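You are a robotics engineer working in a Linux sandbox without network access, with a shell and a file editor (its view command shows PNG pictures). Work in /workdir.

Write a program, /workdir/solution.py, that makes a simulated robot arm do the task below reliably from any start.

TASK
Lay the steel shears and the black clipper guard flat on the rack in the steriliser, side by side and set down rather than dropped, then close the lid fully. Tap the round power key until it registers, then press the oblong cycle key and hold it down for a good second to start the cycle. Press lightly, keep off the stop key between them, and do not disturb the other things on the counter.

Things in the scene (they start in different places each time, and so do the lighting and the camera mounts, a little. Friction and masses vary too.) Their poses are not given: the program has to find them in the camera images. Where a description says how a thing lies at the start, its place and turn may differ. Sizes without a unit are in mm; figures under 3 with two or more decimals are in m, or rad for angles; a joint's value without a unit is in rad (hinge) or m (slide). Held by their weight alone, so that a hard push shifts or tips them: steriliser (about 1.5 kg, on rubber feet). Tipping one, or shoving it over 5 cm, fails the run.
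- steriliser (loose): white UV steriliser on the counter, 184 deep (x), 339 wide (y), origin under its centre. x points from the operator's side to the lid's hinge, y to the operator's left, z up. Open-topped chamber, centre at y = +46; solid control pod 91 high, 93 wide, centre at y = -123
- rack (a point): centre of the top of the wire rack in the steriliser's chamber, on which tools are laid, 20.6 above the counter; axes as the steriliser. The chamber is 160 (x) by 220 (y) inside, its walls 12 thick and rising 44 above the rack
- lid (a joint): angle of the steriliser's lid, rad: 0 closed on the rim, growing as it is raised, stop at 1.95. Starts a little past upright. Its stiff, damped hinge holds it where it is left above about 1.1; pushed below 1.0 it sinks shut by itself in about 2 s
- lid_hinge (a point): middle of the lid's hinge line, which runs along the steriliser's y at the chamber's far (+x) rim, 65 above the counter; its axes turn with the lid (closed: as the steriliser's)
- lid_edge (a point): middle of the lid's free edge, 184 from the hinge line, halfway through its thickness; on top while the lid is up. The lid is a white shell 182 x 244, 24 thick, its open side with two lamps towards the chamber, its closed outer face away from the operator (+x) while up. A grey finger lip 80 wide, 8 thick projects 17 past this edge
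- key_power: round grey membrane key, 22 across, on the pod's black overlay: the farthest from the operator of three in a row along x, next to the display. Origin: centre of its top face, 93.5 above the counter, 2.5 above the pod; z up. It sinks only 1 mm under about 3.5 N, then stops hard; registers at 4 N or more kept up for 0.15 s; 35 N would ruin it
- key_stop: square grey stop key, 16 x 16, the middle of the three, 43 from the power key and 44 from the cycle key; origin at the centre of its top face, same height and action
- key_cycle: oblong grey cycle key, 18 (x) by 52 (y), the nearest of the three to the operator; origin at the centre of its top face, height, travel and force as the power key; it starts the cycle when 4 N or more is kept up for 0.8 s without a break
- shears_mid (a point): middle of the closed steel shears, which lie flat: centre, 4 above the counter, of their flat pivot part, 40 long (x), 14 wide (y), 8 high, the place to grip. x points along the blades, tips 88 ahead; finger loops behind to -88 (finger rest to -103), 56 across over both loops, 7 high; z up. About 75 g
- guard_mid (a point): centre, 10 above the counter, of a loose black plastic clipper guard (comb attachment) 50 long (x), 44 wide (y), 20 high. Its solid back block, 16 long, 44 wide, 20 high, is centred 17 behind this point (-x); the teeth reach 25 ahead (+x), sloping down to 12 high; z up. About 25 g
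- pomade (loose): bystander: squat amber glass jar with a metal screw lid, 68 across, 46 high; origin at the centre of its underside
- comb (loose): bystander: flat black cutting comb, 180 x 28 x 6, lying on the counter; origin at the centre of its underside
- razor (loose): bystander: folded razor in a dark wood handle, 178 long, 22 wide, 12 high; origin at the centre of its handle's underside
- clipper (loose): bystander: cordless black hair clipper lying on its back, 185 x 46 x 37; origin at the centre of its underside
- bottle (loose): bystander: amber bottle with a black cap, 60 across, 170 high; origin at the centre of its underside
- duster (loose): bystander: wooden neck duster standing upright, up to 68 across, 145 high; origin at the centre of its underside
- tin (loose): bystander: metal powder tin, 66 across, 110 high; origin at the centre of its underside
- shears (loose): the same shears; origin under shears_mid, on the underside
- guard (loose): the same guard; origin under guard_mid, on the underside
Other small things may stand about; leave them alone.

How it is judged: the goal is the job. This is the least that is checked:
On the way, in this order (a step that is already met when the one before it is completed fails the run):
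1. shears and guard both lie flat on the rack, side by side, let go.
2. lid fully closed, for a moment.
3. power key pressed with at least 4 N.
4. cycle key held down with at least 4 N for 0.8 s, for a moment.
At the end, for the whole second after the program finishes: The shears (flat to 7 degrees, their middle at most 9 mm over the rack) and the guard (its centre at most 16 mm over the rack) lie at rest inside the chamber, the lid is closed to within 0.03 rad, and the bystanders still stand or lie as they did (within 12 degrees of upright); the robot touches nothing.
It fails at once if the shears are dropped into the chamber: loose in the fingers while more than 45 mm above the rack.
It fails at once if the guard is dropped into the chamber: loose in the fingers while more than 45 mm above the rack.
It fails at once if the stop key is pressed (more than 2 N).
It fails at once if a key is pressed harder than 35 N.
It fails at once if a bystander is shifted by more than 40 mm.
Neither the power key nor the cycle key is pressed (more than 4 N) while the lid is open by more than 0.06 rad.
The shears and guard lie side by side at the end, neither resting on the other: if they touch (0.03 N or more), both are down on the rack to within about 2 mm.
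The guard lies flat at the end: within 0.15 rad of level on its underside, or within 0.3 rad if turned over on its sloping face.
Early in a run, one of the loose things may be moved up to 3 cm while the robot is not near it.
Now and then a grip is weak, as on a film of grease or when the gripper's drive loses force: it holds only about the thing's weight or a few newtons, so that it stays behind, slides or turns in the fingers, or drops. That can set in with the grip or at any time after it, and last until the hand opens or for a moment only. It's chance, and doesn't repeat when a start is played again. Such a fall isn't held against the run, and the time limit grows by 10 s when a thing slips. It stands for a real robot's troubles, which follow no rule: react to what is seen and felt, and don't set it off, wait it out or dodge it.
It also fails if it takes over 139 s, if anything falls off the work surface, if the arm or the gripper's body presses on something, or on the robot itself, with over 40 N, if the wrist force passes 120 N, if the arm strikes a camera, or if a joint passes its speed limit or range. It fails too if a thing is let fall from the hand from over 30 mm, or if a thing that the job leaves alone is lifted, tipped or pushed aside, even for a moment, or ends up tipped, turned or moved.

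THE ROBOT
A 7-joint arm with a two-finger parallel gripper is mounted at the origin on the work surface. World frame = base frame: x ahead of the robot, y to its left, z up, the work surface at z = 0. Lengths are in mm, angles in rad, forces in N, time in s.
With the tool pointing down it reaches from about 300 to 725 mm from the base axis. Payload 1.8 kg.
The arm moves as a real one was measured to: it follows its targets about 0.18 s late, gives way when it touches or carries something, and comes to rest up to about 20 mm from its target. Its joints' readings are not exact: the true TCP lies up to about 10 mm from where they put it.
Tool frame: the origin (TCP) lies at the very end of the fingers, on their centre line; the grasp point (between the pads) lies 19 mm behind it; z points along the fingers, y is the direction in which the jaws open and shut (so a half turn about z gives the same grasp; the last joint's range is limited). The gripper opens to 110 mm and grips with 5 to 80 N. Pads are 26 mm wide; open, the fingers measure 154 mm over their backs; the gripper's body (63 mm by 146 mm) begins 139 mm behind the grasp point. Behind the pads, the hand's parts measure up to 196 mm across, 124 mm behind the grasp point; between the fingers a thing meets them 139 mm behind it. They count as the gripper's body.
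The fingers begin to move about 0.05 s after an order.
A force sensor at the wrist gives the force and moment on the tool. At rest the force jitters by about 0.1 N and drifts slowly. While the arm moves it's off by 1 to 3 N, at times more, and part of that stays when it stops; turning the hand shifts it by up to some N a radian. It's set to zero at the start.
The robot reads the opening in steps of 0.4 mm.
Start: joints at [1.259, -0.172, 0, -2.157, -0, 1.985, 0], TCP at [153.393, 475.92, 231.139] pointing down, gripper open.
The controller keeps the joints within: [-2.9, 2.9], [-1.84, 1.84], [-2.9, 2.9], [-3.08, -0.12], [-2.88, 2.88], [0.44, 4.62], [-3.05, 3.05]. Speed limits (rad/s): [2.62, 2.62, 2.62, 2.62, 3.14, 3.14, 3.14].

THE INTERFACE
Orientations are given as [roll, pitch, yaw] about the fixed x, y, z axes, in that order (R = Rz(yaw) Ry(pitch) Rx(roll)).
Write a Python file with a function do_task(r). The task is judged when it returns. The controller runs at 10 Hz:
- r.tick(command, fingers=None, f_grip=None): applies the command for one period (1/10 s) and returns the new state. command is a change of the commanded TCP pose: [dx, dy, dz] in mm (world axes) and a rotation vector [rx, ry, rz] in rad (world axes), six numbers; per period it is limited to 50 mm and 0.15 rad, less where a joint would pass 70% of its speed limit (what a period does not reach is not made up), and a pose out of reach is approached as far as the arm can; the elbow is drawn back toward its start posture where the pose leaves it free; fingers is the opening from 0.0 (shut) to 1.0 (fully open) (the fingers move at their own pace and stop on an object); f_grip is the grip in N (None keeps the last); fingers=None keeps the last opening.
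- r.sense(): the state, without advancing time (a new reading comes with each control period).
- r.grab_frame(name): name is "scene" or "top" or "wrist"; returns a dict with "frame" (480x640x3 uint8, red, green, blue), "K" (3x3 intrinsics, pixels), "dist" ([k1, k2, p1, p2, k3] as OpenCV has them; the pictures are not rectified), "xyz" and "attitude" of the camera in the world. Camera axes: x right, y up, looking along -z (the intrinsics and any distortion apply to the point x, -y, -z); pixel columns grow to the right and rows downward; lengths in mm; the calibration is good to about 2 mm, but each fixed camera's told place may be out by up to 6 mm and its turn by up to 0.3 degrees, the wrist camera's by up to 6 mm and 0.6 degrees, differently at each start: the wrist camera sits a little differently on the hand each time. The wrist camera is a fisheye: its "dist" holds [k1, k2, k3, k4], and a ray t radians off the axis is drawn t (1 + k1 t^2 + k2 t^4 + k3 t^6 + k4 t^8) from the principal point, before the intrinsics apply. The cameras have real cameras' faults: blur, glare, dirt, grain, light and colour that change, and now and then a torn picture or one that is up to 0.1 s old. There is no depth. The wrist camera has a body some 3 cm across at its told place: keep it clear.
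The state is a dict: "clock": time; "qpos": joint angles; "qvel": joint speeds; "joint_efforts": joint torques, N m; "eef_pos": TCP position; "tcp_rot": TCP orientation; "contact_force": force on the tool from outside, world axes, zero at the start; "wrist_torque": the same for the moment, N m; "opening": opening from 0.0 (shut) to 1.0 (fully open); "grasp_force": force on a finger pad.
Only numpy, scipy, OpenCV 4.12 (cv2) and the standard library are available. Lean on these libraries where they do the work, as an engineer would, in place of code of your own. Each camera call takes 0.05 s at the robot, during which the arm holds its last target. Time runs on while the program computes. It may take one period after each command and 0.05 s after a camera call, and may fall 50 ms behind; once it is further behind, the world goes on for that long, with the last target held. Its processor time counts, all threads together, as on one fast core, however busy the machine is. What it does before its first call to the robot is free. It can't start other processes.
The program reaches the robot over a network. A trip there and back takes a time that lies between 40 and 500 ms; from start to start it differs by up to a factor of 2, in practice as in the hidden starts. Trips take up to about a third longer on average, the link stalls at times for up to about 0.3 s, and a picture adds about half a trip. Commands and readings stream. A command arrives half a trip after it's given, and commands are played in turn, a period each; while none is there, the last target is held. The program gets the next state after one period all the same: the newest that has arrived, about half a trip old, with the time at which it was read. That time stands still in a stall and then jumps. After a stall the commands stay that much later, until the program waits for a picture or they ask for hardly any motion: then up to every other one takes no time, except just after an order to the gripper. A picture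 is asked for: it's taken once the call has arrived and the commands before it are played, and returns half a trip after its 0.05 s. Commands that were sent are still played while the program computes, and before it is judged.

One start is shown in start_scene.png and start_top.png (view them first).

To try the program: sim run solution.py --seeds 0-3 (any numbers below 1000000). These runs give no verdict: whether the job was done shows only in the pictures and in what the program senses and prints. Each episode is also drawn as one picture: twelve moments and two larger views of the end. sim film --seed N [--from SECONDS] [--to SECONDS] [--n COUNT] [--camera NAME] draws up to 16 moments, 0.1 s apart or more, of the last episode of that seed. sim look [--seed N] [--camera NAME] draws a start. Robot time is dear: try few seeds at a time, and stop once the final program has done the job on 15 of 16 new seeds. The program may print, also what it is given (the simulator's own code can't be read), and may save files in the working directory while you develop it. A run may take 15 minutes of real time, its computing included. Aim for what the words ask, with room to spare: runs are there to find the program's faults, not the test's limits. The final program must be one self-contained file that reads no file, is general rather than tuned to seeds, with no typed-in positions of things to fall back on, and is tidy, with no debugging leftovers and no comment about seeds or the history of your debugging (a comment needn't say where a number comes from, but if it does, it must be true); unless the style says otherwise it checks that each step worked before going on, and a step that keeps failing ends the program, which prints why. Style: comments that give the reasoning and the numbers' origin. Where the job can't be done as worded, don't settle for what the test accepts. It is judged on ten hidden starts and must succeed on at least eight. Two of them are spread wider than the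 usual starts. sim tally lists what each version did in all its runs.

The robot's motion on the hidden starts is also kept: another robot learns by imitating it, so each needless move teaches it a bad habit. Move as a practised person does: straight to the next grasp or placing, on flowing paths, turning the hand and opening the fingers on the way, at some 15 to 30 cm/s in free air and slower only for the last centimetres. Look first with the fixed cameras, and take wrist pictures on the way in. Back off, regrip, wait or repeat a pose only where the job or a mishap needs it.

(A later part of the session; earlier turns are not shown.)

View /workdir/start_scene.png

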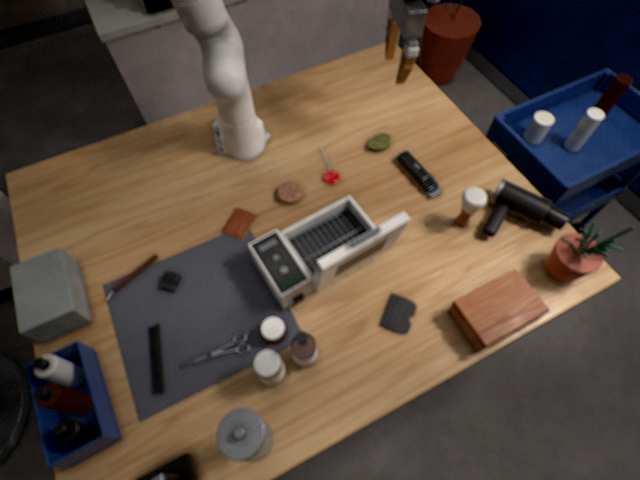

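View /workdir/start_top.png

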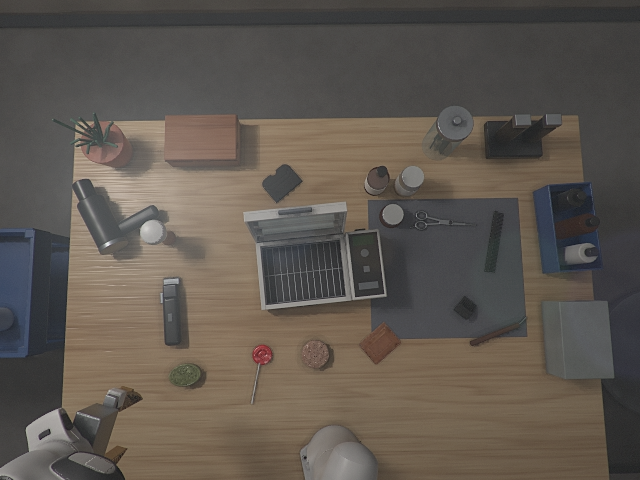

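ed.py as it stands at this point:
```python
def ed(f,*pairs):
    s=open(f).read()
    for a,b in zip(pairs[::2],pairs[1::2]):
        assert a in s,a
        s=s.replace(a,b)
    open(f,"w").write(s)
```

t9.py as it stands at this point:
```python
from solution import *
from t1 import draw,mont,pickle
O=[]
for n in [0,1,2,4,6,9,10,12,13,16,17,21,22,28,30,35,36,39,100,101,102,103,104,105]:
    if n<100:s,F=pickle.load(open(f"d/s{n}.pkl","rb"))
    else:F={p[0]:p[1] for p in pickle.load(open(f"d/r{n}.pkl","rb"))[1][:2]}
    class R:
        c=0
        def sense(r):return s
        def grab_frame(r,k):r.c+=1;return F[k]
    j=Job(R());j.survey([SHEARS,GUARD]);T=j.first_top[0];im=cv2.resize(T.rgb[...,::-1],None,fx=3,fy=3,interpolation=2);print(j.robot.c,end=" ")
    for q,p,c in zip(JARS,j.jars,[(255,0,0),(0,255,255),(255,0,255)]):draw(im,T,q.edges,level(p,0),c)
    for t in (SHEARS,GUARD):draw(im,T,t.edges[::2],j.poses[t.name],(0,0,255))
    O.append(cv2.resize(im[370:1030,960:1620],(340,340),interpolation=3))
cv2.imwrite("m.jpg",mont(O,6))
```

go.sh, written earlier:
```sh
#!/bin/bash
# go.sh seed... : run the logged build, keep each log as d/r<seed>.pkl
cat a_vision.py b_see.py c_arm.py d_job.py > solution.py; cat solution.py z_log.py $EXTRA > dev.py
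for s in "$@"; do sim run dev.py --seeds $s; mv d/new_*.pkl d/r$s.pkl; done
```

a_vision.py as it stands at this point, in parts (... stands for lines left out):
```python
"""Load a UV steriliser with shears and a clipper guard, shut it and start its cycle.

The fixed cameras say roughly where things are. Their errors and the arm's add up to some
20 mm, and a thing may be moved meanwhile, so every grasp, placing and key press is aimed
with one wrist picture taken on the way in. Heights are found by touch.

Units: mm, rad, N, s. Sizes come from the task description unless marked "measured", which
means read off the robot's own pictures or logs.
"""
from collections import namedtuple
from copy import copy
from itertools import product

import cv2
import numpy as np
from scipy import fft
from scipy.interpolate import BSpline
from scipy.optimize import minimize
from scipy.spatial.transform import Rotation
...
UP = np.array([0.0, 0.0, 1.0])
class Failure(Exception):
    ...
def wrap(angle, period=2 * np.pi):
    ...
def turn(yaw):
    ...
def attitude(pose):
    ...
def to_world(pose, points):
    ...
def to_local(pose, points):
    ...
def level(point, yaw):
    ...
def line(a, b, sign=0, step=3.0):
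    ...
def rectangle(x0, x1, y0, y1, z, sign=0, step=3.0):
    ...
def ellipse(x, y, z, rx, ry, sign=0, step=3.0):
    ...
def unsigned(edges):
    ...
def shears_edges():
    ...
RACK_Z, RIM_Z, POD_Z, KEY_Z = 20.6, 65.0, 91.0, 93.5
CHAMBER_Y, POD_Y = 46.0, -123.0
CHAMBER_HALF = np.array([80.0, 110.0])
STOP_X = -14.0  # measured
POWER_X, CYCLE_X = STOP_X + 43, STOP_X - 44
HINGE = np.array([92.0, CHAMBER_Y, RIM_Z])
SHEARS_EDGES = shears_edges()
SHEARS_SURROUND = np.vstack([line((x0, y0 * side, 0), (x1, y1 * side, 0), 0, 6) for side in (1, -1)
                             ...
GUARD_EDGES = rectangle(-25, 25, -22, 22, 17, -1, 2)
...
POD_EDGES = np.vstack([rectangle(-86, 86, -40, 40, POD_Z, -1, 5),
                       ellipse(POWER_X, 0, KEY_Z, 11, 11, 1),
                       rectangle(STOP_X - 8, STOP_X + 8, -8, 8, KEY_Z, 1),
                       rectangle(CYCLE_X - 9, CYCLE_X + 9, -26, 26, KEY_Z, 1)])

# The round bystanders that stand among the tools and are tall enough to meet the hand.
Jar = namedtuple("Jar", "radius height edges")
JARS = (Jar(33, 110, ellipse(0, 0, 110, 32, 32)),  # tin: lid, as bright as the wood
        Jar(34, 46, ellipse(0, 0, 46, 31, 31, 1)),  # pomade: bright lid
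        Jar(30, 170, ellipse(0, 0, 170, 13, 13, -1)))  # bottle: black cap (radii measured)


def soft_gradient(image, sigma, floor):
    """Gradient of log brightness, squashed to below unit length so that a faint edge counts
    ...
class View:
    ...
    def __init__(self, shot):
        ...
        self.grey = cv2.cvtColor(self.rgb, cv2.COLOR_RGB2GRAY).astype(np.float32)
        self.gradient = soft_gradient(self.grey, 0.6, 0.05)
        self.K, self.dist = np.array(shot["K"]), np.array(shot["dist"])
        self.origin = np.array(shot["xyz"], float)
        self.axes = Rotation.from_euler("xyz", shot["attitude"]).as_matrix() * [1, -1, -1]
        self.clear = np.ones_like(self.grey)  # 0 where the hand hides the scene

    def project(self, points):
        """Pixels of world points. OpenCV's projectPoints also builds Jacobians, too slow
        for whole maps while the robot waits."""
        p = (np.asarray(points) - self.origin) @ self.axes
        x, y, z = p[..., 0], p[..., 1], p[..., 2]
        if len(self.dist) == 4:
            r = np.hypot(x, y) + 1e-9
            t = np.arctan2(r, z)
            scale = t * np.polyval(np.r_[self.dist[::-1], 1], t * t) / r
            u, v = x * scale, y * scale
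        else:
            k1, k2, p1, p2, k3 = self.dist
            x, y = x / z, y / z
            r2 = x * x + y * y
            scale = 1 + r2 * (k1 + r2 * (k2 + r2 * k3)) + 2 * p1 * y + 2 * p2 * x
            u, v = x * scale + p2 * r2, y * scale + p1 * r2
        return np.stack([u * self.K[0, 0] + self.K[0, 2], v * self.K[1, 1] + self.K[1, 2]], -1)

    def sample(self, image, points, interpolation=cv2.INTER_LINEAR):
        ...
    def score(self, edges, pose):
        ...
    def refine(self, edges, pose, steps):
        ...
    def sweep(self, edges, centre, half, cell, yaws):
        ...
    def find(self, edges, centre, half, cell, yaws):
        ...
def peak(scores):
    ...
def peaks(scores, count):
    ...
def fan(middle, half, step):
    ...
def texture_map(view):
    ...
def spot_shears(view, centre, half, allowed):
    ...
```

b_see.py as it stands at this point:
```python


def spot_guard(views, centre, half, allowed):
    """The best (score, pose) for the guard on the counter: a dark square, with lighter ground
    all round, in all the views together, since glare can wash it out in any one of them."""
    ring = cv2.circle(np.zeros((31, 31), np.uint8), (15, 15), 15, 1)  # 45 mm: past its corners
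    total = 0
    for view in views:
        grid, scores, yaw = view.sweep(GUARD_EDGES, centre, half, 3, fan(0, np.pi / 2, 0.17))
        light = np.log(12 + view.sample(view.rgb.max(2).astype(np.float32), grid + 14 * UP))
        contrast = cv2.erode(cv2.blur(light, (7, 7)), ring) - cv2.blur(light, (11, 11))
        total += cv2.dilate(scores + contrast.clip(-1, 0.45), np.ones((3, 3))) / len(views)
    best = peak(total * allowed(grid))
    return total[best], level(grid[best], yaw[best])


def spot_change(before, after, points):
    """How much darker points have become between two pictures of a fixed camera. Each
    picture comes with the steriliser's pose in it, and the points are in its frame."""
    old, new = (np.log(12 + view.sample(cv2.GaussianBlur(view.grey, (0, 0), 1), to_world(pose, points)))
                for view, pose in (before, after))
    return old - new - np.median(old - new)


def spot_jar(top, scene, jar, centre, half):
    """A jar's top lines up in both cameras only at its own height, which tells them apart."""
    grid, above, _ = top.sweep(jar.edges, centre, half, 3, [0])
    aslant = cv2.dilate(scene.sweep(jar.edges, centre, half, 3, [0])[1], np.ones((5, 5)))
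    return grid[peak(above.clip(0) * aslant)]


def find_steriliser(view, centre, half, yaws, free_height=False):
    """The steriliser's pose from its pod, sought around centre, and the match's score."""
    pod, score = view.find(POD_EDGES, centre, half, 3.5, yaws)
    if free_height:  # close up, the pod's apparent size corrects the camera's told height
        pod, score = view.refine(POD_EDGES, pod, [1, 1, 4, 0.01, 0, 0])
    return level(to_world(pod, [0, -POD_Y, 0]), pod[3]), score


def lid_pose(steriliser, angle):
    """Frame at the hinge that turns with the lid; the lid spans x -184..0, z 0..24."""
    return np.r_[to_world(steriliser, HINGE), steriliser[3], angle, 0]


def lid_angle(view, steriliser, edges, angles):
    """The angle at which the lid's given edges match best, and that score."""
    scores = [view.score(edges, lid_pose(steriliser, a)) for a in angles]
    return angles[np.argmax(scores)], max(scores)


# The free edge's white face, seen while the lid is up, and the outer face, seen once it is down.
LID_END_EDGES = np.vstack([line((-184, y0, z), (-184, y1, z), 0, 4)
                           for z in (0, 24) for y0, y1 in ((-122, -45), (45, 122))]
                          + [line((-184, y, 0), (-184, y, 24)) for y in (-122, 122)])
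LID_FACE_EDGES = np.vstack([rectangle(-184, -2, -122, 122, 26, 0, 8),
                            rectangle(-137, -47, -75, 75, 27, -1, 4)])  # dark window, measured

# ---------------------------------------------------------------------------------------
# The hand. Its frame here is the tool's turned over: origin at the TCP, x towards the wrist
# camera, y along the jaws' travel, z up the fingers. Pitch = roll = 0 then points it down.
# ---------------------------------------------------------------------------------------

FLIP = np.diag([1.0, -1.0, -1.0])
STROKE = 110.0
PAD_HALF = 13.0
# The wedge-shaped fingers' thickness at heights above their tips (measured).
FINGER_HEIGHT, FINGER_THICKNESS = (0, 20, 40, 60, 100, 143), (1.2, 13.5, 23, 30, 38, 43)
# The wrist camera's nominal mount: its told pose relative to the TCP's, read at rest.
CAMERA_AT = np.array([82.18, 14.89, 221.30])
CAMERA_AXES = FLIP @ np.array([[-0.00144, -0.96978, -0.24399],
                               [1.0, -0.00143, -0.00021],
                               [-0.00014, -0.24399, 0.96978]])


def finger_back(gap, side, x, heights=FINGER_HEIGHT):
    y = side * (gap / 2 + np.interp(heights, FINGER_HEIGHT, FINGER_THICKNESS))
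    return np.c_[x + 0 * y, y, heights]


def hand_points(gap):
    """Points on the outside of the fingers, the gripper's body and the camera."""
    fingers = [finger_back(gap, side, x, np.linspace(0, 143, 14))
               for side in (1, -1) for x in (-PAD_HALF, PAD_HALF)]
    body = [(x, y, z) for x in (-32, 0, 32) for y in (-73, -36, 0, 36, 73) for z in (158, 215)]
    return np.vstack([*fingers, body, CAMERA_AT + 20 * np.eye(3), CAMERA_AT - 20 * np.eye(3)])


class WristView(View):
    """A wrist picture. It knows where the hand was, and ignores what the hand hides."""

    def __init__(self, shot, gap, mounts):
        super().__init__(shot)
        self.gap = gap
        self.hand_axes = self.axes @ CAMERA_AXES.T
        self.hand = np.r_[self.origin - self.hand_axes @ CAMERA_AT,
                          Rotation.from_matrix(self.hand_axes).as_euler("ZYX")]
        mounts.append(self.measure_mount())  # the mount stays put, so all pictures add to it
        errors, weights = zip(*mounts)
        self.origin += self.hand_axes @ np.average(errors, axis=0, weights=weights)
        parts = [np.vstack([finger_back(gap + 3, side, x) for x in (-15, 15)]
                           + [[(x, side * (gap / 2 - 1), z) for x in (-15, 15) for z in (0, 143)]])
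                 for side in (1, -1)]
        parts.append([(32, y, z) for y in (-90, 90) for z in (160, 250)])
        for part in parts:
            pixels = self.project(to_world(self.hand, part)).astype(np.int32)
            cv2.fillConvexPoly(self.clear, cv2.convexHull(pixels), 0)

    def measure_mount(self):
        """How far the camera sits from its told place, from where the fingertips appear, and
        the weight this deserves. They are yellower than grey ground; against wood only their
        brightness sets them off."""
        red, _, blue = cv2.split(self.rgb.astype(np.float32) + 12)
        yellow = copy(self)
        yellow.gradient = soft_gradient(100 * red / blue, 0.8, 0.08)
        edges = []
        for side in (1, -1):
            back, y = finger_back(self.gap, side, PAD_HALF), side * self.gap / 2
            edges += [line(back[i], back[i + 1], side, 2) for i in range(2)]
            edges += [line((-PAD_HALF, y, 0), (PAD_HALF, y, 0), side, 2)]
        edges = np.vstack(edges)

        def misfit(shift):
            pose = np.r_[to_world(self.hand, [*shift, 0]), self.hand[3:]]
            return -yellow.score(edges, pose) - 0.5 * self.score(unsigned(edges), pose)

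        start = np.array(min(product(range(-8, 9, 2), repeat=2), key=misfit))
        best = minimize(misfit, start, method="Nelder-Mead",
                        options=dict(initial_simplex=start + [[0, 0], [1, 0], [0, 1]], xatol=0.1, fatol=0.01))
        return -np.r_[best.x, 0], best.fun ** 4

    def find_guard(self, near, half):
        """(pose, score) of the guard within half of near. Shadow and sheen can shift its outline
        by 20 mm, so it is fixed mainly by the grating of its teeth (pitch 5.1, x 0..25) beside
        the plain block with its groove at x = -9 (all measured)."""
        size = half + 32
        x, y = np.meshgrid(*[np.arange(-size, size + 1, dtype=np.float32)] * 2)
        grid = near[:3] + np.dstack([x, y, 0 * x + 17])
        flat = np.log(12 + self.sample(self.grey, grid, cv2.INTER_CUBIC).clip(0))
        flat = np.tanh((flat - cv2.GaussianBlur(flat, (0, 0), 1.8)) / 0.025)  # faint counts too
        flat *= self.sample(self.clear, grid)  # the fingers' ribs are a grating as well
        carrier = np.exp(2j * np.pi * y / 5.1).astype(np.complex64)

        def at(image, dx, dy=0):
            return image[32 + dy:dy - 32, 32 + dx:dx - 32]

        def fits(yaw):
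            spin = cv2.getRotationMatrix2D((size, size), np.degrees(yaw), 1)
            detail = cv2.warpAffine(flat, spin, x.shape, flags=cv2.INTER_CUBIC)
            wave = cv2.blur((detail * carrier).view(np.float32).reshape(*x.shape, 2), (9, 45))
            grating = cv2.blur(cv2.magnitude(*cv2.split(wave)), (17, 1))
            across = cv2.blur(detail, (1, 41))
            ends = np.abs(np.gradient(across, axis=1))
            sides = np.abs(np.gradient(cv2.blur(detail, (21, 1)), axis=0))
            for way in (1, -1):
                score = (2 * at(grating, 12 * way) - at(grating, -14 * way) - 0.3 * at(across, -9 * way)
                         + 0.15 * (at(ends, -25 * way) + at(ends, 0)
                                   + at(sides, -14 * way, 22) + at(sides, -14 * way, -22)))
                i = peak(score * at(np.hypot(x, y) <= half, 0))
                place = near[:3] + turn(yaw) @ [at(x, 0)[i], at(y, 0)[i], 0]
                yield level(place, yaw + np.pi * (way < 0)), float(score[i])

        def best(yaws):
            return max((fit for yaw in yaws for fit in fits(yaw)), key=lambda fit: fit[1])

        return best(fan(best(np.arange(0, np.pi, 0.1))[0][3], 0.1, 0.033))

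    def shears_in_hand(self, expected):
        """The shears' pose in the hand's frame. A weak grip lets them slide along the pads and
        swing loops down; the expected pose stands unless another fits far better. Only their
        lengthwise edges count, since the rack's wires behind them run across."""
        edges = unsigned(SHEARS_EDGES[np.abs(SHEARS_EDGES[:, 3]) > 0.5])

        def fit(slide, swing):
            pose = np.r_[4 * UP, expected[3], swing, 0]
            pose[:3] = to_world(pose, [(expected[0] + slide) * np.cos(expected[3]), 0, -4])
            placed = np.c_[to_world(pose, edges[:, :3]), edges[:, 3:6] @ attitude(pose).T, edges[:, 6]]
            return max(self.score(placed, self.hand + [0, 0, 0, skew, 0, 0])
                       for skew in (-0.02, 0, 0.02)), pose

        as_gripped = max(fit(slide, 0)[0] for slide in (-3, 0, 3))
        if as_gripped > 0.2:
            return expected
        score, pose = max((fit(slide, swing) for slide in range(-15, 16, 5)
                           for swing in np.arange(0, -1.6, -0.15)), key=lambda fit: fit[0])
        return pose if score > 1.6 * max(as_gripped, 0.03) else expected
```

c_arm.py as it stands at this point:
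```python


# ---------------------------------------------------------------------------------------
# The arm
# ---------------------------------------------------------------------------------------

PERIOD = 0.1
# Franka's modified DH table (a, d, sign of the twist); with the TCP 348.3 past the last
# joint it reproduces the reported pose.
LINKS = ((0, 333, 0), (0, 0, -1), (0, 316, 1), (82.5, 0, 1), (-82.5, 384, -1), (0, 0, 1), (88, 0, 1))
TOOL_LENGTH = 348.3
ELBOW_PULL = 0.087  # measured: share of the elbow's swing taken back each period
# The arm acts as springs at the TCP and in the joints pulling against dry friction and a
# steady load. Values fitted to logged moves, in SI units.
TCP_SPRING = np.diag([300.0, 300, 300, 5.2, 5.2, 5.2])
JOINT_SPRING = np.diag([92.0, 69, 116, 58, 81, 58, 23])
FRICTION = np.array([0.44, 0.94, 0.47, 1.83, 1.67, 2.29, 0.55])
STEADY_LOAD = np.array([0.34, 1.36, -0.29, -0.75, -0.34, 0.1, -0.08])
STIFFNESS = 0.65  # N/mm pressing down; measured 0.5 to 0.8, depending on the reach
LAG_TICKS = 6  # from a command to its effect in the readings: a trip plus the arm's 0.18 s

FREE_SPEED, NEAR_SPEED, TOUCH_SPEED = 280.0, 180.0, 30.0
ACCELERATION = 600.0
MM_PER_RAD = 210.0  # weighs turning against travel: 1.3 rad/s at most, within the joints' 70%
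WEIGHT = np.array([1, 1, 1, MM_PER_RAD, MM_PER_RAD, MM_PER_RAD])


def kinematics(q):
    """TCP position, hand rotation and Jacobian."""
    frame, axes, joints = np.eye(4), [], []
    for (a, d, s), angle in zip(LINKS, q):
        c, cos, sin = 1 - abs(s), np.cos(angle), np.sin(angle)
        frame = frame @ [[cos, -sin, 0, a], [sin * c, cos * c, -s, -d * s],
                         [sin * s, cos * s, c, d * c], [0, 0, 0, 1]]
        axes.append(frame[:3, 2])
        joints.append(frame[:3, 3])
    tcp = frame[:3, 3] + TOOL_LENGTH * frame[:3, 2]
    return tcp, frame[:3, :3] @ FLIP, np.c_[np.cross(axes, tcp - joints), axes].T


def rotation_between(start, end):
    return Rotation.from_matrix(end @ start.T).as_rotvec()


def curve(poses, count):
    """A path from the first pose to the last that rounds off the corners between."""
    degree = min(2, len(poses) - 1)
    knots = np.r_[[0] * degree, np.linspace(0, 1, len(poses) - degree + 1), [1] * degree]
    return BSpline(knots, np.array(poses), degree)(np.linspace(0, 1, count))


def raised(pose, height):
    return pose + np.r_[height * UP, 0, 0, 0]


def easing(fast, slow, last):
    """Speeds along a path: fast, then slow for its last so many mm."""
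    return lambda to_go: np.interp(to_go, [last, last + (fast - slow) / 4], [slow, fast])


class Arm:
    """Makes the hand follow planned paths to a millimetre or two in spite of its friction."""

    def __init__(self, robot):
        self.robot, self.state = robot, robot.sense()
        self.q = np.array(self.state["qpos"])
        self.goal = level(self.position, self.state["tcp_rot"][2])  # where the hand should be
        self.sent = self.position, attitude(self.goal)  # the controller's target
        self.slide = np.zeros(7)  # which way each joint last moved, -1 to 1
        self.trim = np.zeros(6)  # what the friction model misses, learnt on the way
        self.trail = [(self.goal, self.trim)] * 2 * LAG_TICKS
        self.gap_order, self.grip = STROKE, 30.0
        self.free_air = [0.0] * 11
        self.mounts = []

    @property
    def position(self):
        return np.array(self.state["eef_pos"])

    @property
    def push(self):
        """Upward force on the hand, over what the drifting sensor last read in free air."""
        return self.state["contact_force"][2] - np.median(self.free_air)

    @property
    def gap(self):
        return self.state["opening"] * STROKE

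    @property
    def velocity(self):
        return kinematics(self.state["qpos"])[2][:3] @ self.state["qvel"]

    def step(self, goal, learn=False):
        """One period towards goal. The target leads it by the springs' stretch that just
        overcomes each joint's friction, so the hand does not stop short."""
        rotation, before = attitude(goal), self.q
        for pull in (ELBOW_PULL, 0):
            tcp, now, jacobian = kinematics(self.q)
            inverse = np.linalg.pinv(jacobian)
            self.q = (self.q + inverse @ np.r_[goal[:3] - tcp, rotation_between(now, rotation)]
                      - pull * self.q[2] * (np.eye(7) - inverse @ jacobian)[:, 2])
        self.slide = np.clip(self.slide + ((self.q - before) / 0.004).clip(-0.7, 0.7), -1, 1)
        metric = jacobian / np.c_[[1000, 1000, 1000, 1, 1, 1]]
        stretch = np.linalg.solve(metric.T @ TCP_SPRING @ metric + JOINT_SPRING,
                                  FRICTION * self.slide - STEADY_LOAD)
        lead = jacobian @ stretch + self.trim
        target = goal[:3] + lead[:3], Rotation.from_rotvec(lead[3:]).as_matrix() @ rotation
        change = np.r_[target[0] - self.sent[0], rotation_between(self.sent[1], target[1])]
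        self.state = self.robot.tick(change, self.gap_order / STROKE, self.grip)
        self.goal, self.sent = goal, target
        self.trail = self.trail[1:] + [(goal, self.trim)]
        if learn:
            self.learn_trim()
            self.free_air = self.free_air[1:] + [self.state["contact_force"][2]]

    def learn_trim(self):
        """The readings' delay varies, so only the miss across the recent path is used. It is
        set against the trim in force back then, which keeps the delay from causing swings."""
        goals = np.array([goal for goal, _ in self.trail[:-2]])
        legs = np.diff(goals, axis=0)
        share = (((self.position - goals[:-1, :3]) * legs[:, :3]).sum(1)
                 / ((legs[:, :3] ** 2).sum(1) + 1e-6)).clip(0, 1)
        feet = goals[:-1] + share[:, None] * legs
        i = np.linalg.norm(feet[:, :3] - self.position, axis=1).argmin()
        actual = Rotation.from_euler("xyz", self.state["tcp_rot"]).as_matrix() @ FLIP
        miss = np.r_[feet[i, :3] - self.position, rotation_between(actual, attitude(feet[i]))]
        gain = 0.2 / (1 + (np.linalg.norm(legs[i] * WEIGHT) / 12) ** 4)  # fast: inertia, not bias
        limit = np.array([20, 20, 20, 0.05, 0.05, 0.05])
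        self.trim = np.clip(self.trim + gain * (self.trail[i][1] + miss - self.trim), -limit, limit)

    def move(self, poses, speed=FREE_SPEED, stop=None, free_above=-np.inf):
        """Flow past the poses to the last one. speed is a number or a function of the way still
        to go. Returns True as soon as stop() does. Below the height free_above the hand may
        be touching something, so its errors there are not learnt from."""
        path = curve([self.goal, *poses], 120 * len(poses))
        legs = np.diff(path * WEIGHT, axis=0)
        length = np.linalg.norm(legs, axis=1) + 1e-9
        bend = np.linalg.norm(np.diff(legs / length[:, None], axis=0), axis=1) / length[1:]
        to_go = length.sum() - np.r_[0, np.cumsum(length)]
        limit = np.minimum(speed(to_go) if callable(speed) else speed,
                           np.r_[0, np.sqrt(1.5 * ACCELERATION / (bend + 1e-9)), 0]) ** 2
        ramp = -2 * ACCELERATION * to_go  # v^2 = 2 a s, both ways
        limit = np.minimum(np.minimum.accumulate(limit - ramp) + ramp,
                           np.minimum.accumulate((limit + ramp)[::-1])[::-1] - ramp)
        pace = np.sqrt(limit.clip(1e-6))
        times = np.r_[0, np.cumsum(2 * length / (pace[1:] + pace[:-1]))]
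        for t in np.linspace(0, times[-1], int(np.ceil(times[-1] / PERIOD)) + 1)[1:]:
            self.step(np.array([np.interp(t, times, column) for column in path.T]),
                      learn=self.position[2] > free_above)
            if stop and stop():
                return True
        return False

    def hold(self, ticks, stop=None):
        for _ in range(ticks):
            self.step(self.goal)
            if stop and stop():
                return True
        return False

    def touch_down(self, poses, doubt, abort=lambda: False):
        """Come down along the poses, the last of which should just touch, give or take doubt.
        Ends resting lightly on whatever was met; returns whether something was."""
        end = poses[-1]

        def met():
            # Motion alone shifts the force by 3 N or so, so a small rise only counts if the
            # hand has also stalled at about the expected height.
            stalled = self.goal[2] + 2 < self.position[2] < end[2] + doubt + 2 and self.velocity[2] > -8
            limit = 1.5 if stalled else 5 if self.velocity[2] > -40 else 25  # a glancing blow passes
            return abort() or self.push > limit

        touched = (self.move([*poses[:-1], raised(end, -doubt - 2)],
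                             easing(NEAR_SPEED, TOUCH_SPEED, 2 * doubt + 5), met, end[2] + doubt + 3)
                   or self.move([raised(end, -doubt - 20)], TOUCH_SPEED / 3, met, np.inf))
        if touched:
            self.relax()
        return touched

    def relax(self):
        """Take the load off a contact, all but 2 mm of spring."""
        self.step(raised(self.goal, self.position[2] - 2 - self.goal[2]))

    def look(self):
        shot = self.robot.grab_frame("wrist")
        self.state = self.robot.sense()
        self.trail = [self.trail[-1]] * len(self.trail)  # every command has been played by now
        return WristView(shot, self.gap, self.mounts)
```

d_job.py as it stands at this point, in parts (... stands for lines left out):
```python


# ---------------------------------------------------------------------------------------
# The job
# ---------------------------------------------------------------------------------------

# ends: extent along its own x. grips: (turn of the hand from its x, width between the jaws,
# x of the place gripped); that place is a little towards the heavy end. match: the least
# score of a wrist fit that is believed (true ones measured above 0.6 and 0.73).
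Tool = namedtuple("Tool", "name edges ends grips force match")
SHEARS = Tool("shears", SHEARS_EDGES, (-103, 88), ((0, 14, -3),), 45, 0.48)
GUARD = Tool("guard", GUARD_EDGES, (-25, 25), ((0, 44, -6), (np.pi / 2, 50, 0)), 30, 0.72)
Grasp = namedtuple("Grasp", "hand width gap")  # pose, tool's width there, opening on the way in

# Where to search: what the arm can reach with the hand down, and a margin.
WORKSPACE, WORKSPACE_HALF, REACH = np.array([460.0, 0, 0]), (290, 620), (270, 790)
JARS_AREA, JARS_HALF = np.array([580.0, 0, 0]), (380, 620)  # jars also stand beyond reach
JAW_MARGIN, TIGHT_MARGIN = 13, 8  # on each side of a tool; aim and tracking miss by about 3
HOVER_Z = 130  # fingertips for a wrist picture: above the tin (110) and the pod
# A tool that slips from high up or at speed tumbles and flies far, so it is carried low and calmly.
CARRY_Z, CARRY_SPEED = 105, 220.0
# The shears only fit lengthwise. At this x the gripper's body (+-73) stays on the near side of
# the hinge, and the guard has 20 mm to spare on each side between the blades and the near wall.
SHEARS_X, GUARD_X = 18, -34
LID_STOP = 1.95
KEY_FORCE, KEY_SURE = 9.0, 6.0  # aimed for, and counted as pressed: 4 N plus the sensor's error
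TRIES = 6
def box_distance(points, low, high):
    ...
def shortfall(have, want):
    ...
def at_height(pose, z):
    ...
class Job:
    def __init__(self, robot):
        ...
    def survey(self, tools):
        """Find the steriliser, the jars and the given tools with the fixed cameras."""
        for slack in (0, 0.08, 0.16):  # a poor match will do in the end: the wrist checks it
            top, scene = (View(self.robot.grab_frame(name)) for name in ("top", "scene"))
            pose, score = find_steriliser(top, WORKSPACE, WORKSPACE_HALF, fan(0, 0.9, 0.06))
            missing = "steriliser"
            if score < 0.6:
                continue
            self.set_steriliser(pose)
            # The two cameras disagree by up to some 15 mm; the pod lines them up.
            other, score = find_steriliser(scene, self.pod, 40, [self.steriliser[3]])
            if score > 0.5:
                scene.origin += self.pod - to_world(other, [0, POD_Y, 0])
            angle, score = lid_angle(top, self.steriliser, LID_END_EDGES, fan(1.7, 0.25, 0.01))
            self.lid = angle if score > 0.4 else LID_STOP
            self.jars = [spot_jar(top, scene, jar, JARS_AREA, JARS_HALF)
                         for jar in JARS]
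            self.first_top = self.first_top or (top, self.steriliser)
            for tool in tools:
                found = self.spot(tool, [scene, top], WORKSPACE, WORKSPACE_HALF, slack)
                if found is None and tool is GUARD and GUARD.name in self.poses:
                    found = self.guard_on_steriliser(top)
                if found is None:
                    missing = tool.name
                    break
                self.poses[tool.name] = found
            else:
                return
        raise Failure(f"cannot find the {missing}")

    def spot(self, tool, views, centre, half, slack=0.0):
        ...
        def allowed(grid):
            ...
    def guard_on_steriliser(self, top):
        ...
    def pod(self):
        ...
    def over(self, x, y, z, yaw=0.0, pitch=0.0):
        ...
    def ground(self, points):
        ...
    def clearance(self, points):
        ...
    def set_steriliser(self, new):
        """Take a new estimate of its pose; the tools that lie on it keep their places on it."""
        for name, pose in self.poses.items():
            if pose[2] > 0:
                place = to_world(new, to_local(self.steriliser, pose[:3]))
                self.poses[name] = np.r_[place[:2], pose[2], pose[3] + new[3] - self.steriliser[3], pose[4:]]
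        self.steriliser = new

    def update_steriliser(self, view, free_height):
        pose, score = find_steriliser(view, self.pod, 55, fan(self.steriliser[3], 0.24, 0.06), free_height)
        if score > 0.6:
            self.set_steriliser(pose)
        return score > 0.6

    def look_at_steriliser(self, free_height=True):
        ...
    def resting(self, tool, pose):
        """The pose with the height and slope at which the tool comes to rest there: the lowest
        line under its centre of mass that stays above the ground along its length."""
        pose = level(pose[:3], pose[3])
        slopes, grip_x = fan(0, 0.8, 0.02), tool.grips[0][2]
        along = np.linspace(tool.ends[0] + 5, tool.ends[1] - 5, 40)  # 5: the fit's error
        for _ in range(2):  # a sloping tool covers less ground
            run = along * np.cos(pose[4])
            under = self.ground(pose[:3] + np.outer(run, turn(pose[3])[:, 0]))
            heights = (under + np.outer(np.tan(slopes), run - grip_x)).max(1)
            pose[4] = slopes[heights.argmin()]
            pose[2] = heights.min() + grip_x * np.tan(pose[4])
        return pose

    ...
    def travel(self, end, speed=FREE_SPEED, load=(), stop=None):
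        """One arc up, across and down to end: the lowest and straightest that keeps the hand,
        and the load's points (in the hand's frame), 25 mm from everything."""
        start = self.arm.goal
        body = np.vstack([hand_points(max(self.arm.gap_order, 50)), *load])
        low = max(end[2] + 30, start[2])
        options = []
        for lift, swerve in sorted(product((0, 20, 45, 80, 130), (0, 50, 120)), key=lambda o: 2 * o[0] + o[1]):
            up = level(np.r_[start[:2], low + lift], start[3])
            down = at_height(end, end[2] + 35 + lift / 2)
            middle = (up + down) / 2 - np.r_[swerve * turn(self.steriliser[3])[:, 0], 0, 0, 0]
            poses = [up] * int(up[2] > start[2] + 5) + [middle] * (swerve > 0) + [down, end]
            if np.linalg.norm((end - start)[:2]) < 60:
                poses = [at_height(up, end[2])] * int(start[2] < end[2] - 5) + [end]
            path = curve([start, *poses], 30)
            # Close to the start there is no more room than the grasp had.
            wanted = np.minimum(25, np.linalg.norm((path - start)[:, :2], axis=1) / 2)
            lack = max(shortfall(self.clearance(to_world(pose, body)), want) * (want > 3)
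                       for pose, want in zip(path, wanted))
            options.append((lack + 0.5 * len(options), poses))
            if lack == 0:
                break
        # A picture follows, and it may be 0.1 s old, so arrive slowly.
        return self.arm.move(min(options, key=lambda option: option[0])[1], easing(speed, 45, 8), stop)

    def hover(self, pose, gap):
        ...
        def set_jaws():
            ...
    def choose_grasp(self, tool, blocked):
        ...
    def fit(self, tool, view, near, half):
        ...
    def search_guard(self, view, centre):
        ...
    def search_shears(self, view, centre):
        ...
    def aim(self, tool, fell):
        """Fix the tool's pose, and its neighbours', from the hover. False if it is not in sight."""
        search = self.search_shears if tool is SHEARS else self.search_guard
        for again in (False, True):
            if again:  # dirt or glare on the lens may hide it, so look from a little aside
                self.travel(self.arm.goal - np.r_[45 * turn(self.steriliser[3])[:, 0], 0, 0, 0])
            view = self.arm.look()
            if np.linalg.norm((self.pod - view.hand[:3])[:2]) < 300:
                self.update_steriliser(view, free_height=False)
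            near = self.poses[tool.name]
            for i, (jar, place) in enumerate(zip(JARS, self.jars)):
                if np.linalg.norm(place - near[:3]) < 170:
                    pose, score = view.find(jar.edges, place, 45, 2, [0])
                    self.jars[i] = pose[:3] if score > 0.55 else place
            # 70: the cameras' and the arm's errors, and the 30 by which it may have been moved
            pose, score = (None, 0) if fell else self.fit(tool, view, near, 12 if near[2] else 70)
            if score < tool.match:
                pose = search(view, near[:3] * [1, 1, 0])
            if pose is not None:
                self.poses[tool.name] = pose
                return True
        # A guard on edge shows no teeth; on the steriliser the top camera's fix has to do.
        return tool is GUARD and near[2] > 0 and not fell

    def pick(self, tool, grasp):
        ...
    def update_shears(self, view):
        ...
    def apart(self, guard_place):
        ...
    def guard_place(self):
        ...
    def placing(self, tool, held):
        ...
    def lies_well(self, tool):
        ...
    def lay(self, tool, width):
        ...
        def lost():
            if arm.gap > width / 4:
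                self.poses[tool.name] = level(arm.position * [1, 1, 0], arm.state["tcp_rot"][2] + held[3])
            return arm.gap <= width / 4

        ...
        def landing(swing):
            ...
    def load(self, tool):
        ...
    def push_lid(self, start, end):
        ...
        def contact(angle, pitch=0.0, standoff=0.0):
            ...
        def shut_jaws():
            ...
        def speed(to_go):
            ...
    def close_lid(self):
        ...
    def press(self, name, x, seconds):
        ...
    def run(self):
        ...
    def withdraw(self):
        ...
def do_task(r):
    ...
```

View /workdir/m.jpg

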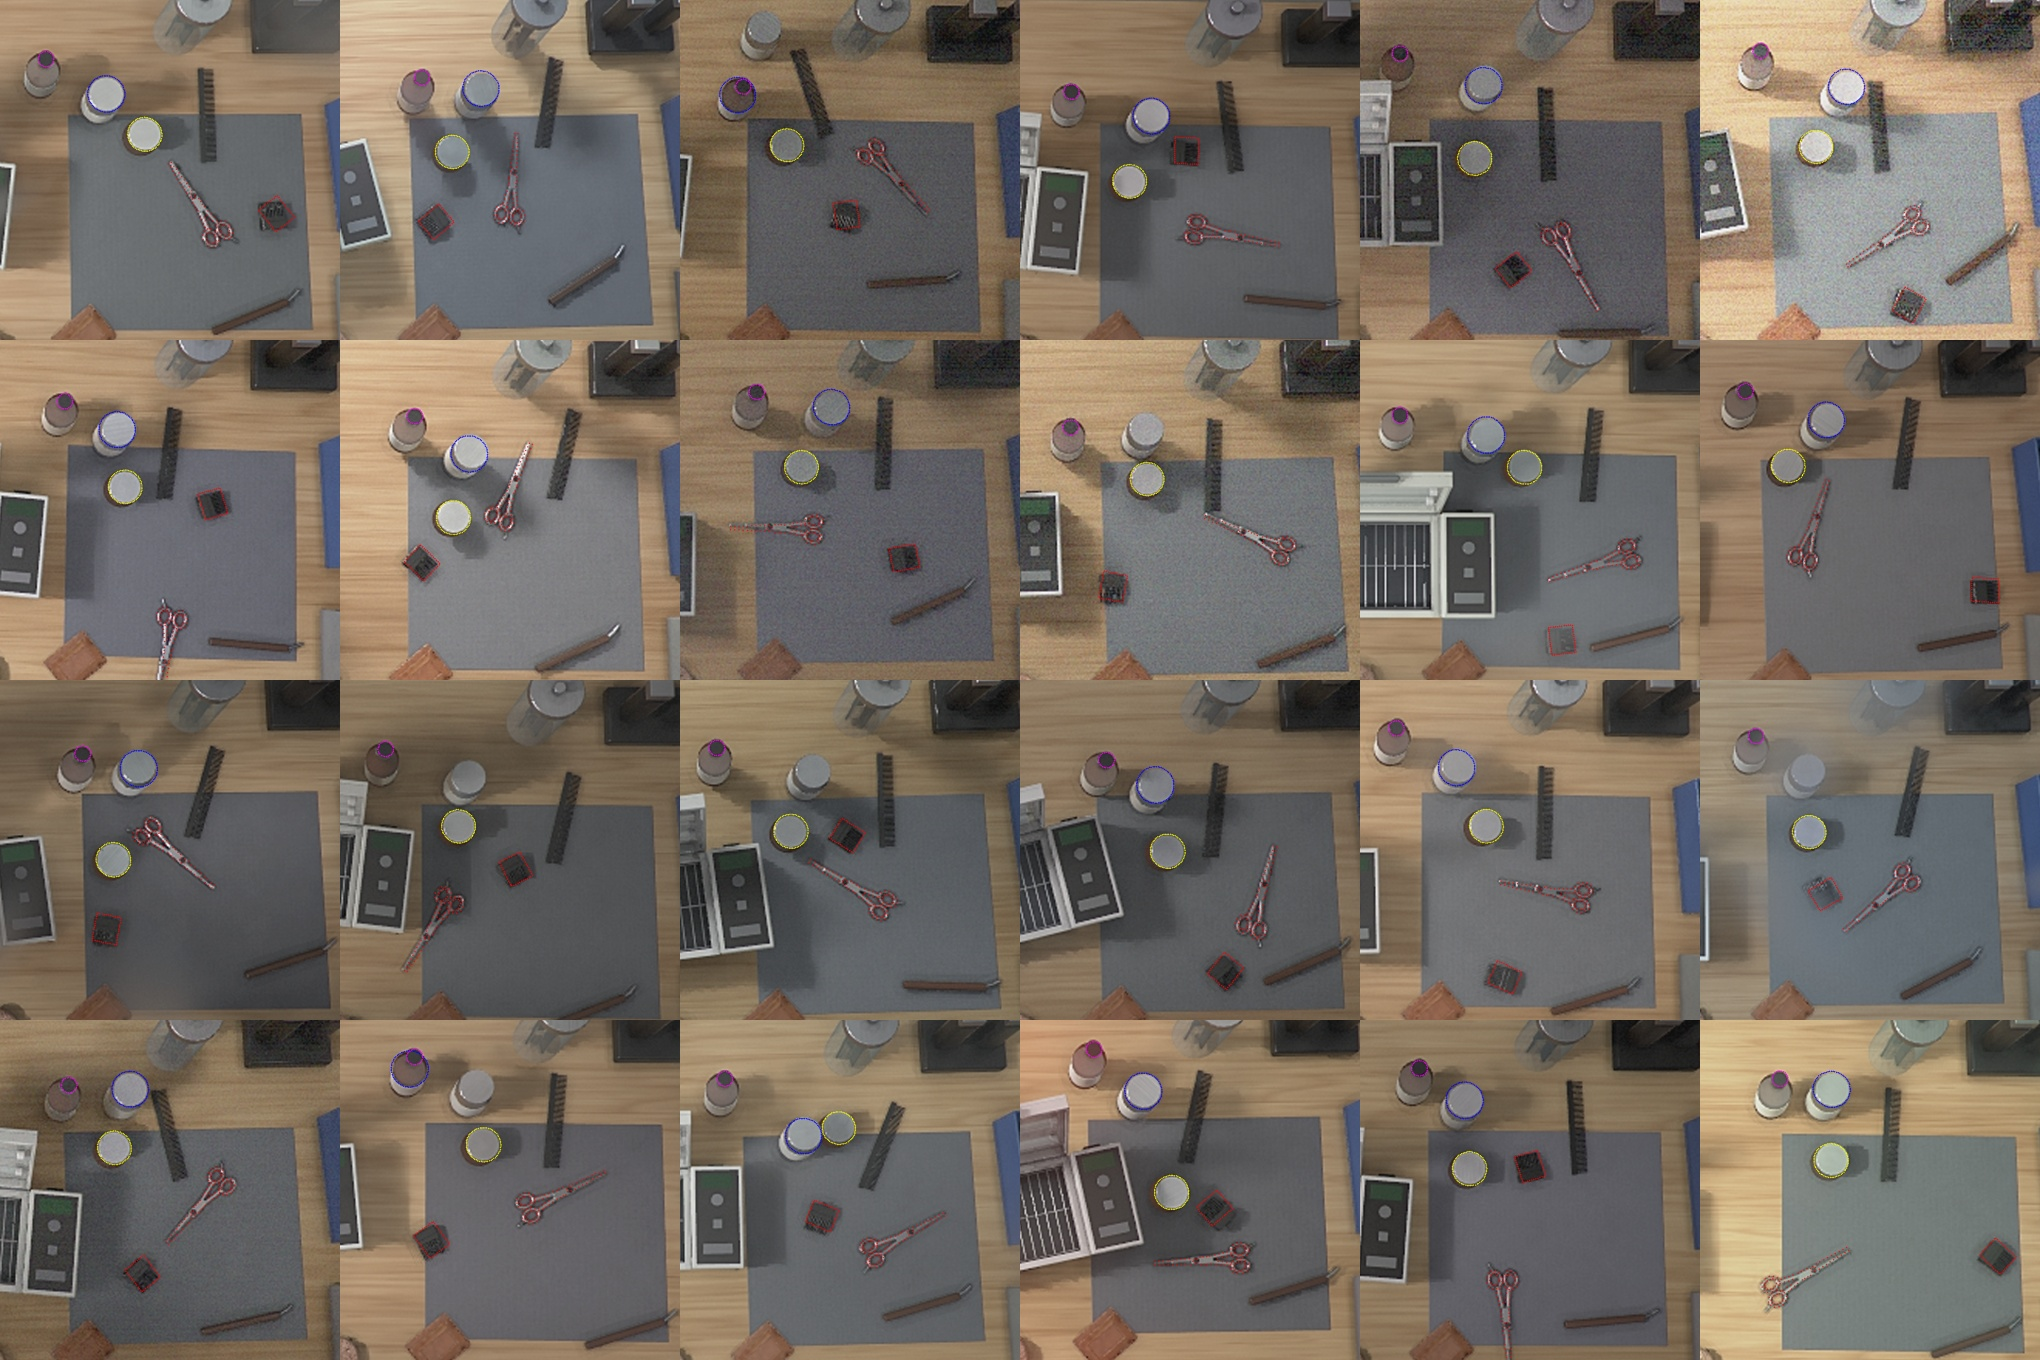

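```bash
cd /workdir; python3 - <<'E'
from ed import ed
ed("a_vision.py","32, 32)),  # tin: lid, as bright as the wood","32, 32, 1)),  # tin: bright lid",
"    def project(self",'''    def in_blue(self):
        """The same view by its blue light alone, in which bare metal stands out from wood."""
        view = copy(self)
        view.grey = self.rgb[..., 2].astype(np.float32)
        view.gradient = soft_gradient(view.grey, 0.6, 0.05)
        return view

    def project(self''',
"""Sizes come from the task description unless marked "measured", which
means read off the robot's own pictures or logs.""","""Sizes of things come from the task description unless marked "measured",
which means read off the robot's own pictures or logs. Margins, speeds and weights are choices.""")
ed("b_see.py","top.sweep(jar","top.in_blue().sweep(jar","    aslant = cv2.dilate(scene.sweep(jar.edges, centre, half, 3, [0])[1], np.ones((5, 5)))\n    return grid[peak(above.clip(0) * aslant)]","    _, aslant, _ = scene.in_blue().sweep(jar.edges, centre, half, 3, [0])\n    return grid[peak(above.clip(0) * cv2.dilate(aslant, np.ones((5, 5))))]",
"""        best = minimize(misfit, start, method="Nelder-Mead",
                        options=dict(initial_simplex=start + [[0, 0], [1, 0], [0, 1]], xatol=0.1, fatol=0.01))""","""        simplex = start + [[0, 0], [1, 0], [0, 1]]
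        best = minimize(misfit, start, method="Nelder-Mead",
                        options=dict(initial_simplex=simplex, xatol=0.1, fatol=0.01))""")
ed("c_arm.py","to a millimetre or two","to a few millimetres")
ed("d_job.py","JARS_AREA, JARS_HALF = np.array([580.0, 0, 0]), (380, 620)  # jars also stand beyond reach\n","",
"""            self.jars = [spot_jar(top, scene, jar, JARS_AREA, JARS_HALF)
                         for jar in JARS]
""","""            beside = self.pod + [100, -300, 0]  # the pod's side of the counter, where the hand works
            self.jars = [spot_jar(top, scene, jar, beside, (380, 440)) for jar in JARS]
""","view.find(jar.edges","view.in_blue().find(jar.edges","45, 0.48","36, 0.48",
"                self.poses[name] = np.r_[place[:2], pose[2], pose[3] + new[3] - self.steriliser[3], pose[4:]]","                yaw = pose[3] + new[3] - self.steriliser[3]\n                self.poses[name] = np.r_[place[:2], pose[2], yaw, pose[4:]]",
"        pose, score = find_steriliser(view, self.pod, 55, fan(self.steriliser[3], 0.24, 0.06), free_height)","        yaws = fan(self.steriliser[3], 0.24, 0.06)\n        pose, score = find_steriliser(view, self.pod, 60, yaws, free_height)",
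"        for lift, swerve in sorted(product((0, 20, 45, 80, 130), (0, 50, 120)), key=lambda o: 2 * o[0] + o[1]):","        detours = product((0, 20, 45, 80, 130), (0, 50, 120))  # higher, and away from the lid\n        for lift, swerve in sorted(detours, key=lambda detour: 2 * detour[0] + detour[1]):",
"""            if arm.gap > width / 4:
                self.poses[tool.name] = level(arm.position * [1, 1, 0], arm.state["tcp_rot"][2] + held[3])
""",'''            """Whether the jaws have shut on nothing; until then, notes where the tool would fall."""
            if arm.gap > width / 4:
                yaw = arm.state["tcp_rot"][2] + held[3]
                self.poses[tool.name] = level(arm.position * [1, 1, 0], yaw)
''',"that place is a little towards the heavy end","that place is a little towards the bulky end","line under its centre of mass","line under its middle")
E
./go.sh; python3 t9.py; python3 -c "
import cv2
a=cv2.imread('m.jpg');import numpy as np
cv2.imwrite('m.jpg',np.vstack([a[i*340:i*340+200] for i in range(4)]))"
```

View /workdir/m.jpg

```text
2 2 2 2 2 2 2 2 2 2 2 2 2 2 2 2 2 2 2 2 2 2 2 2
```

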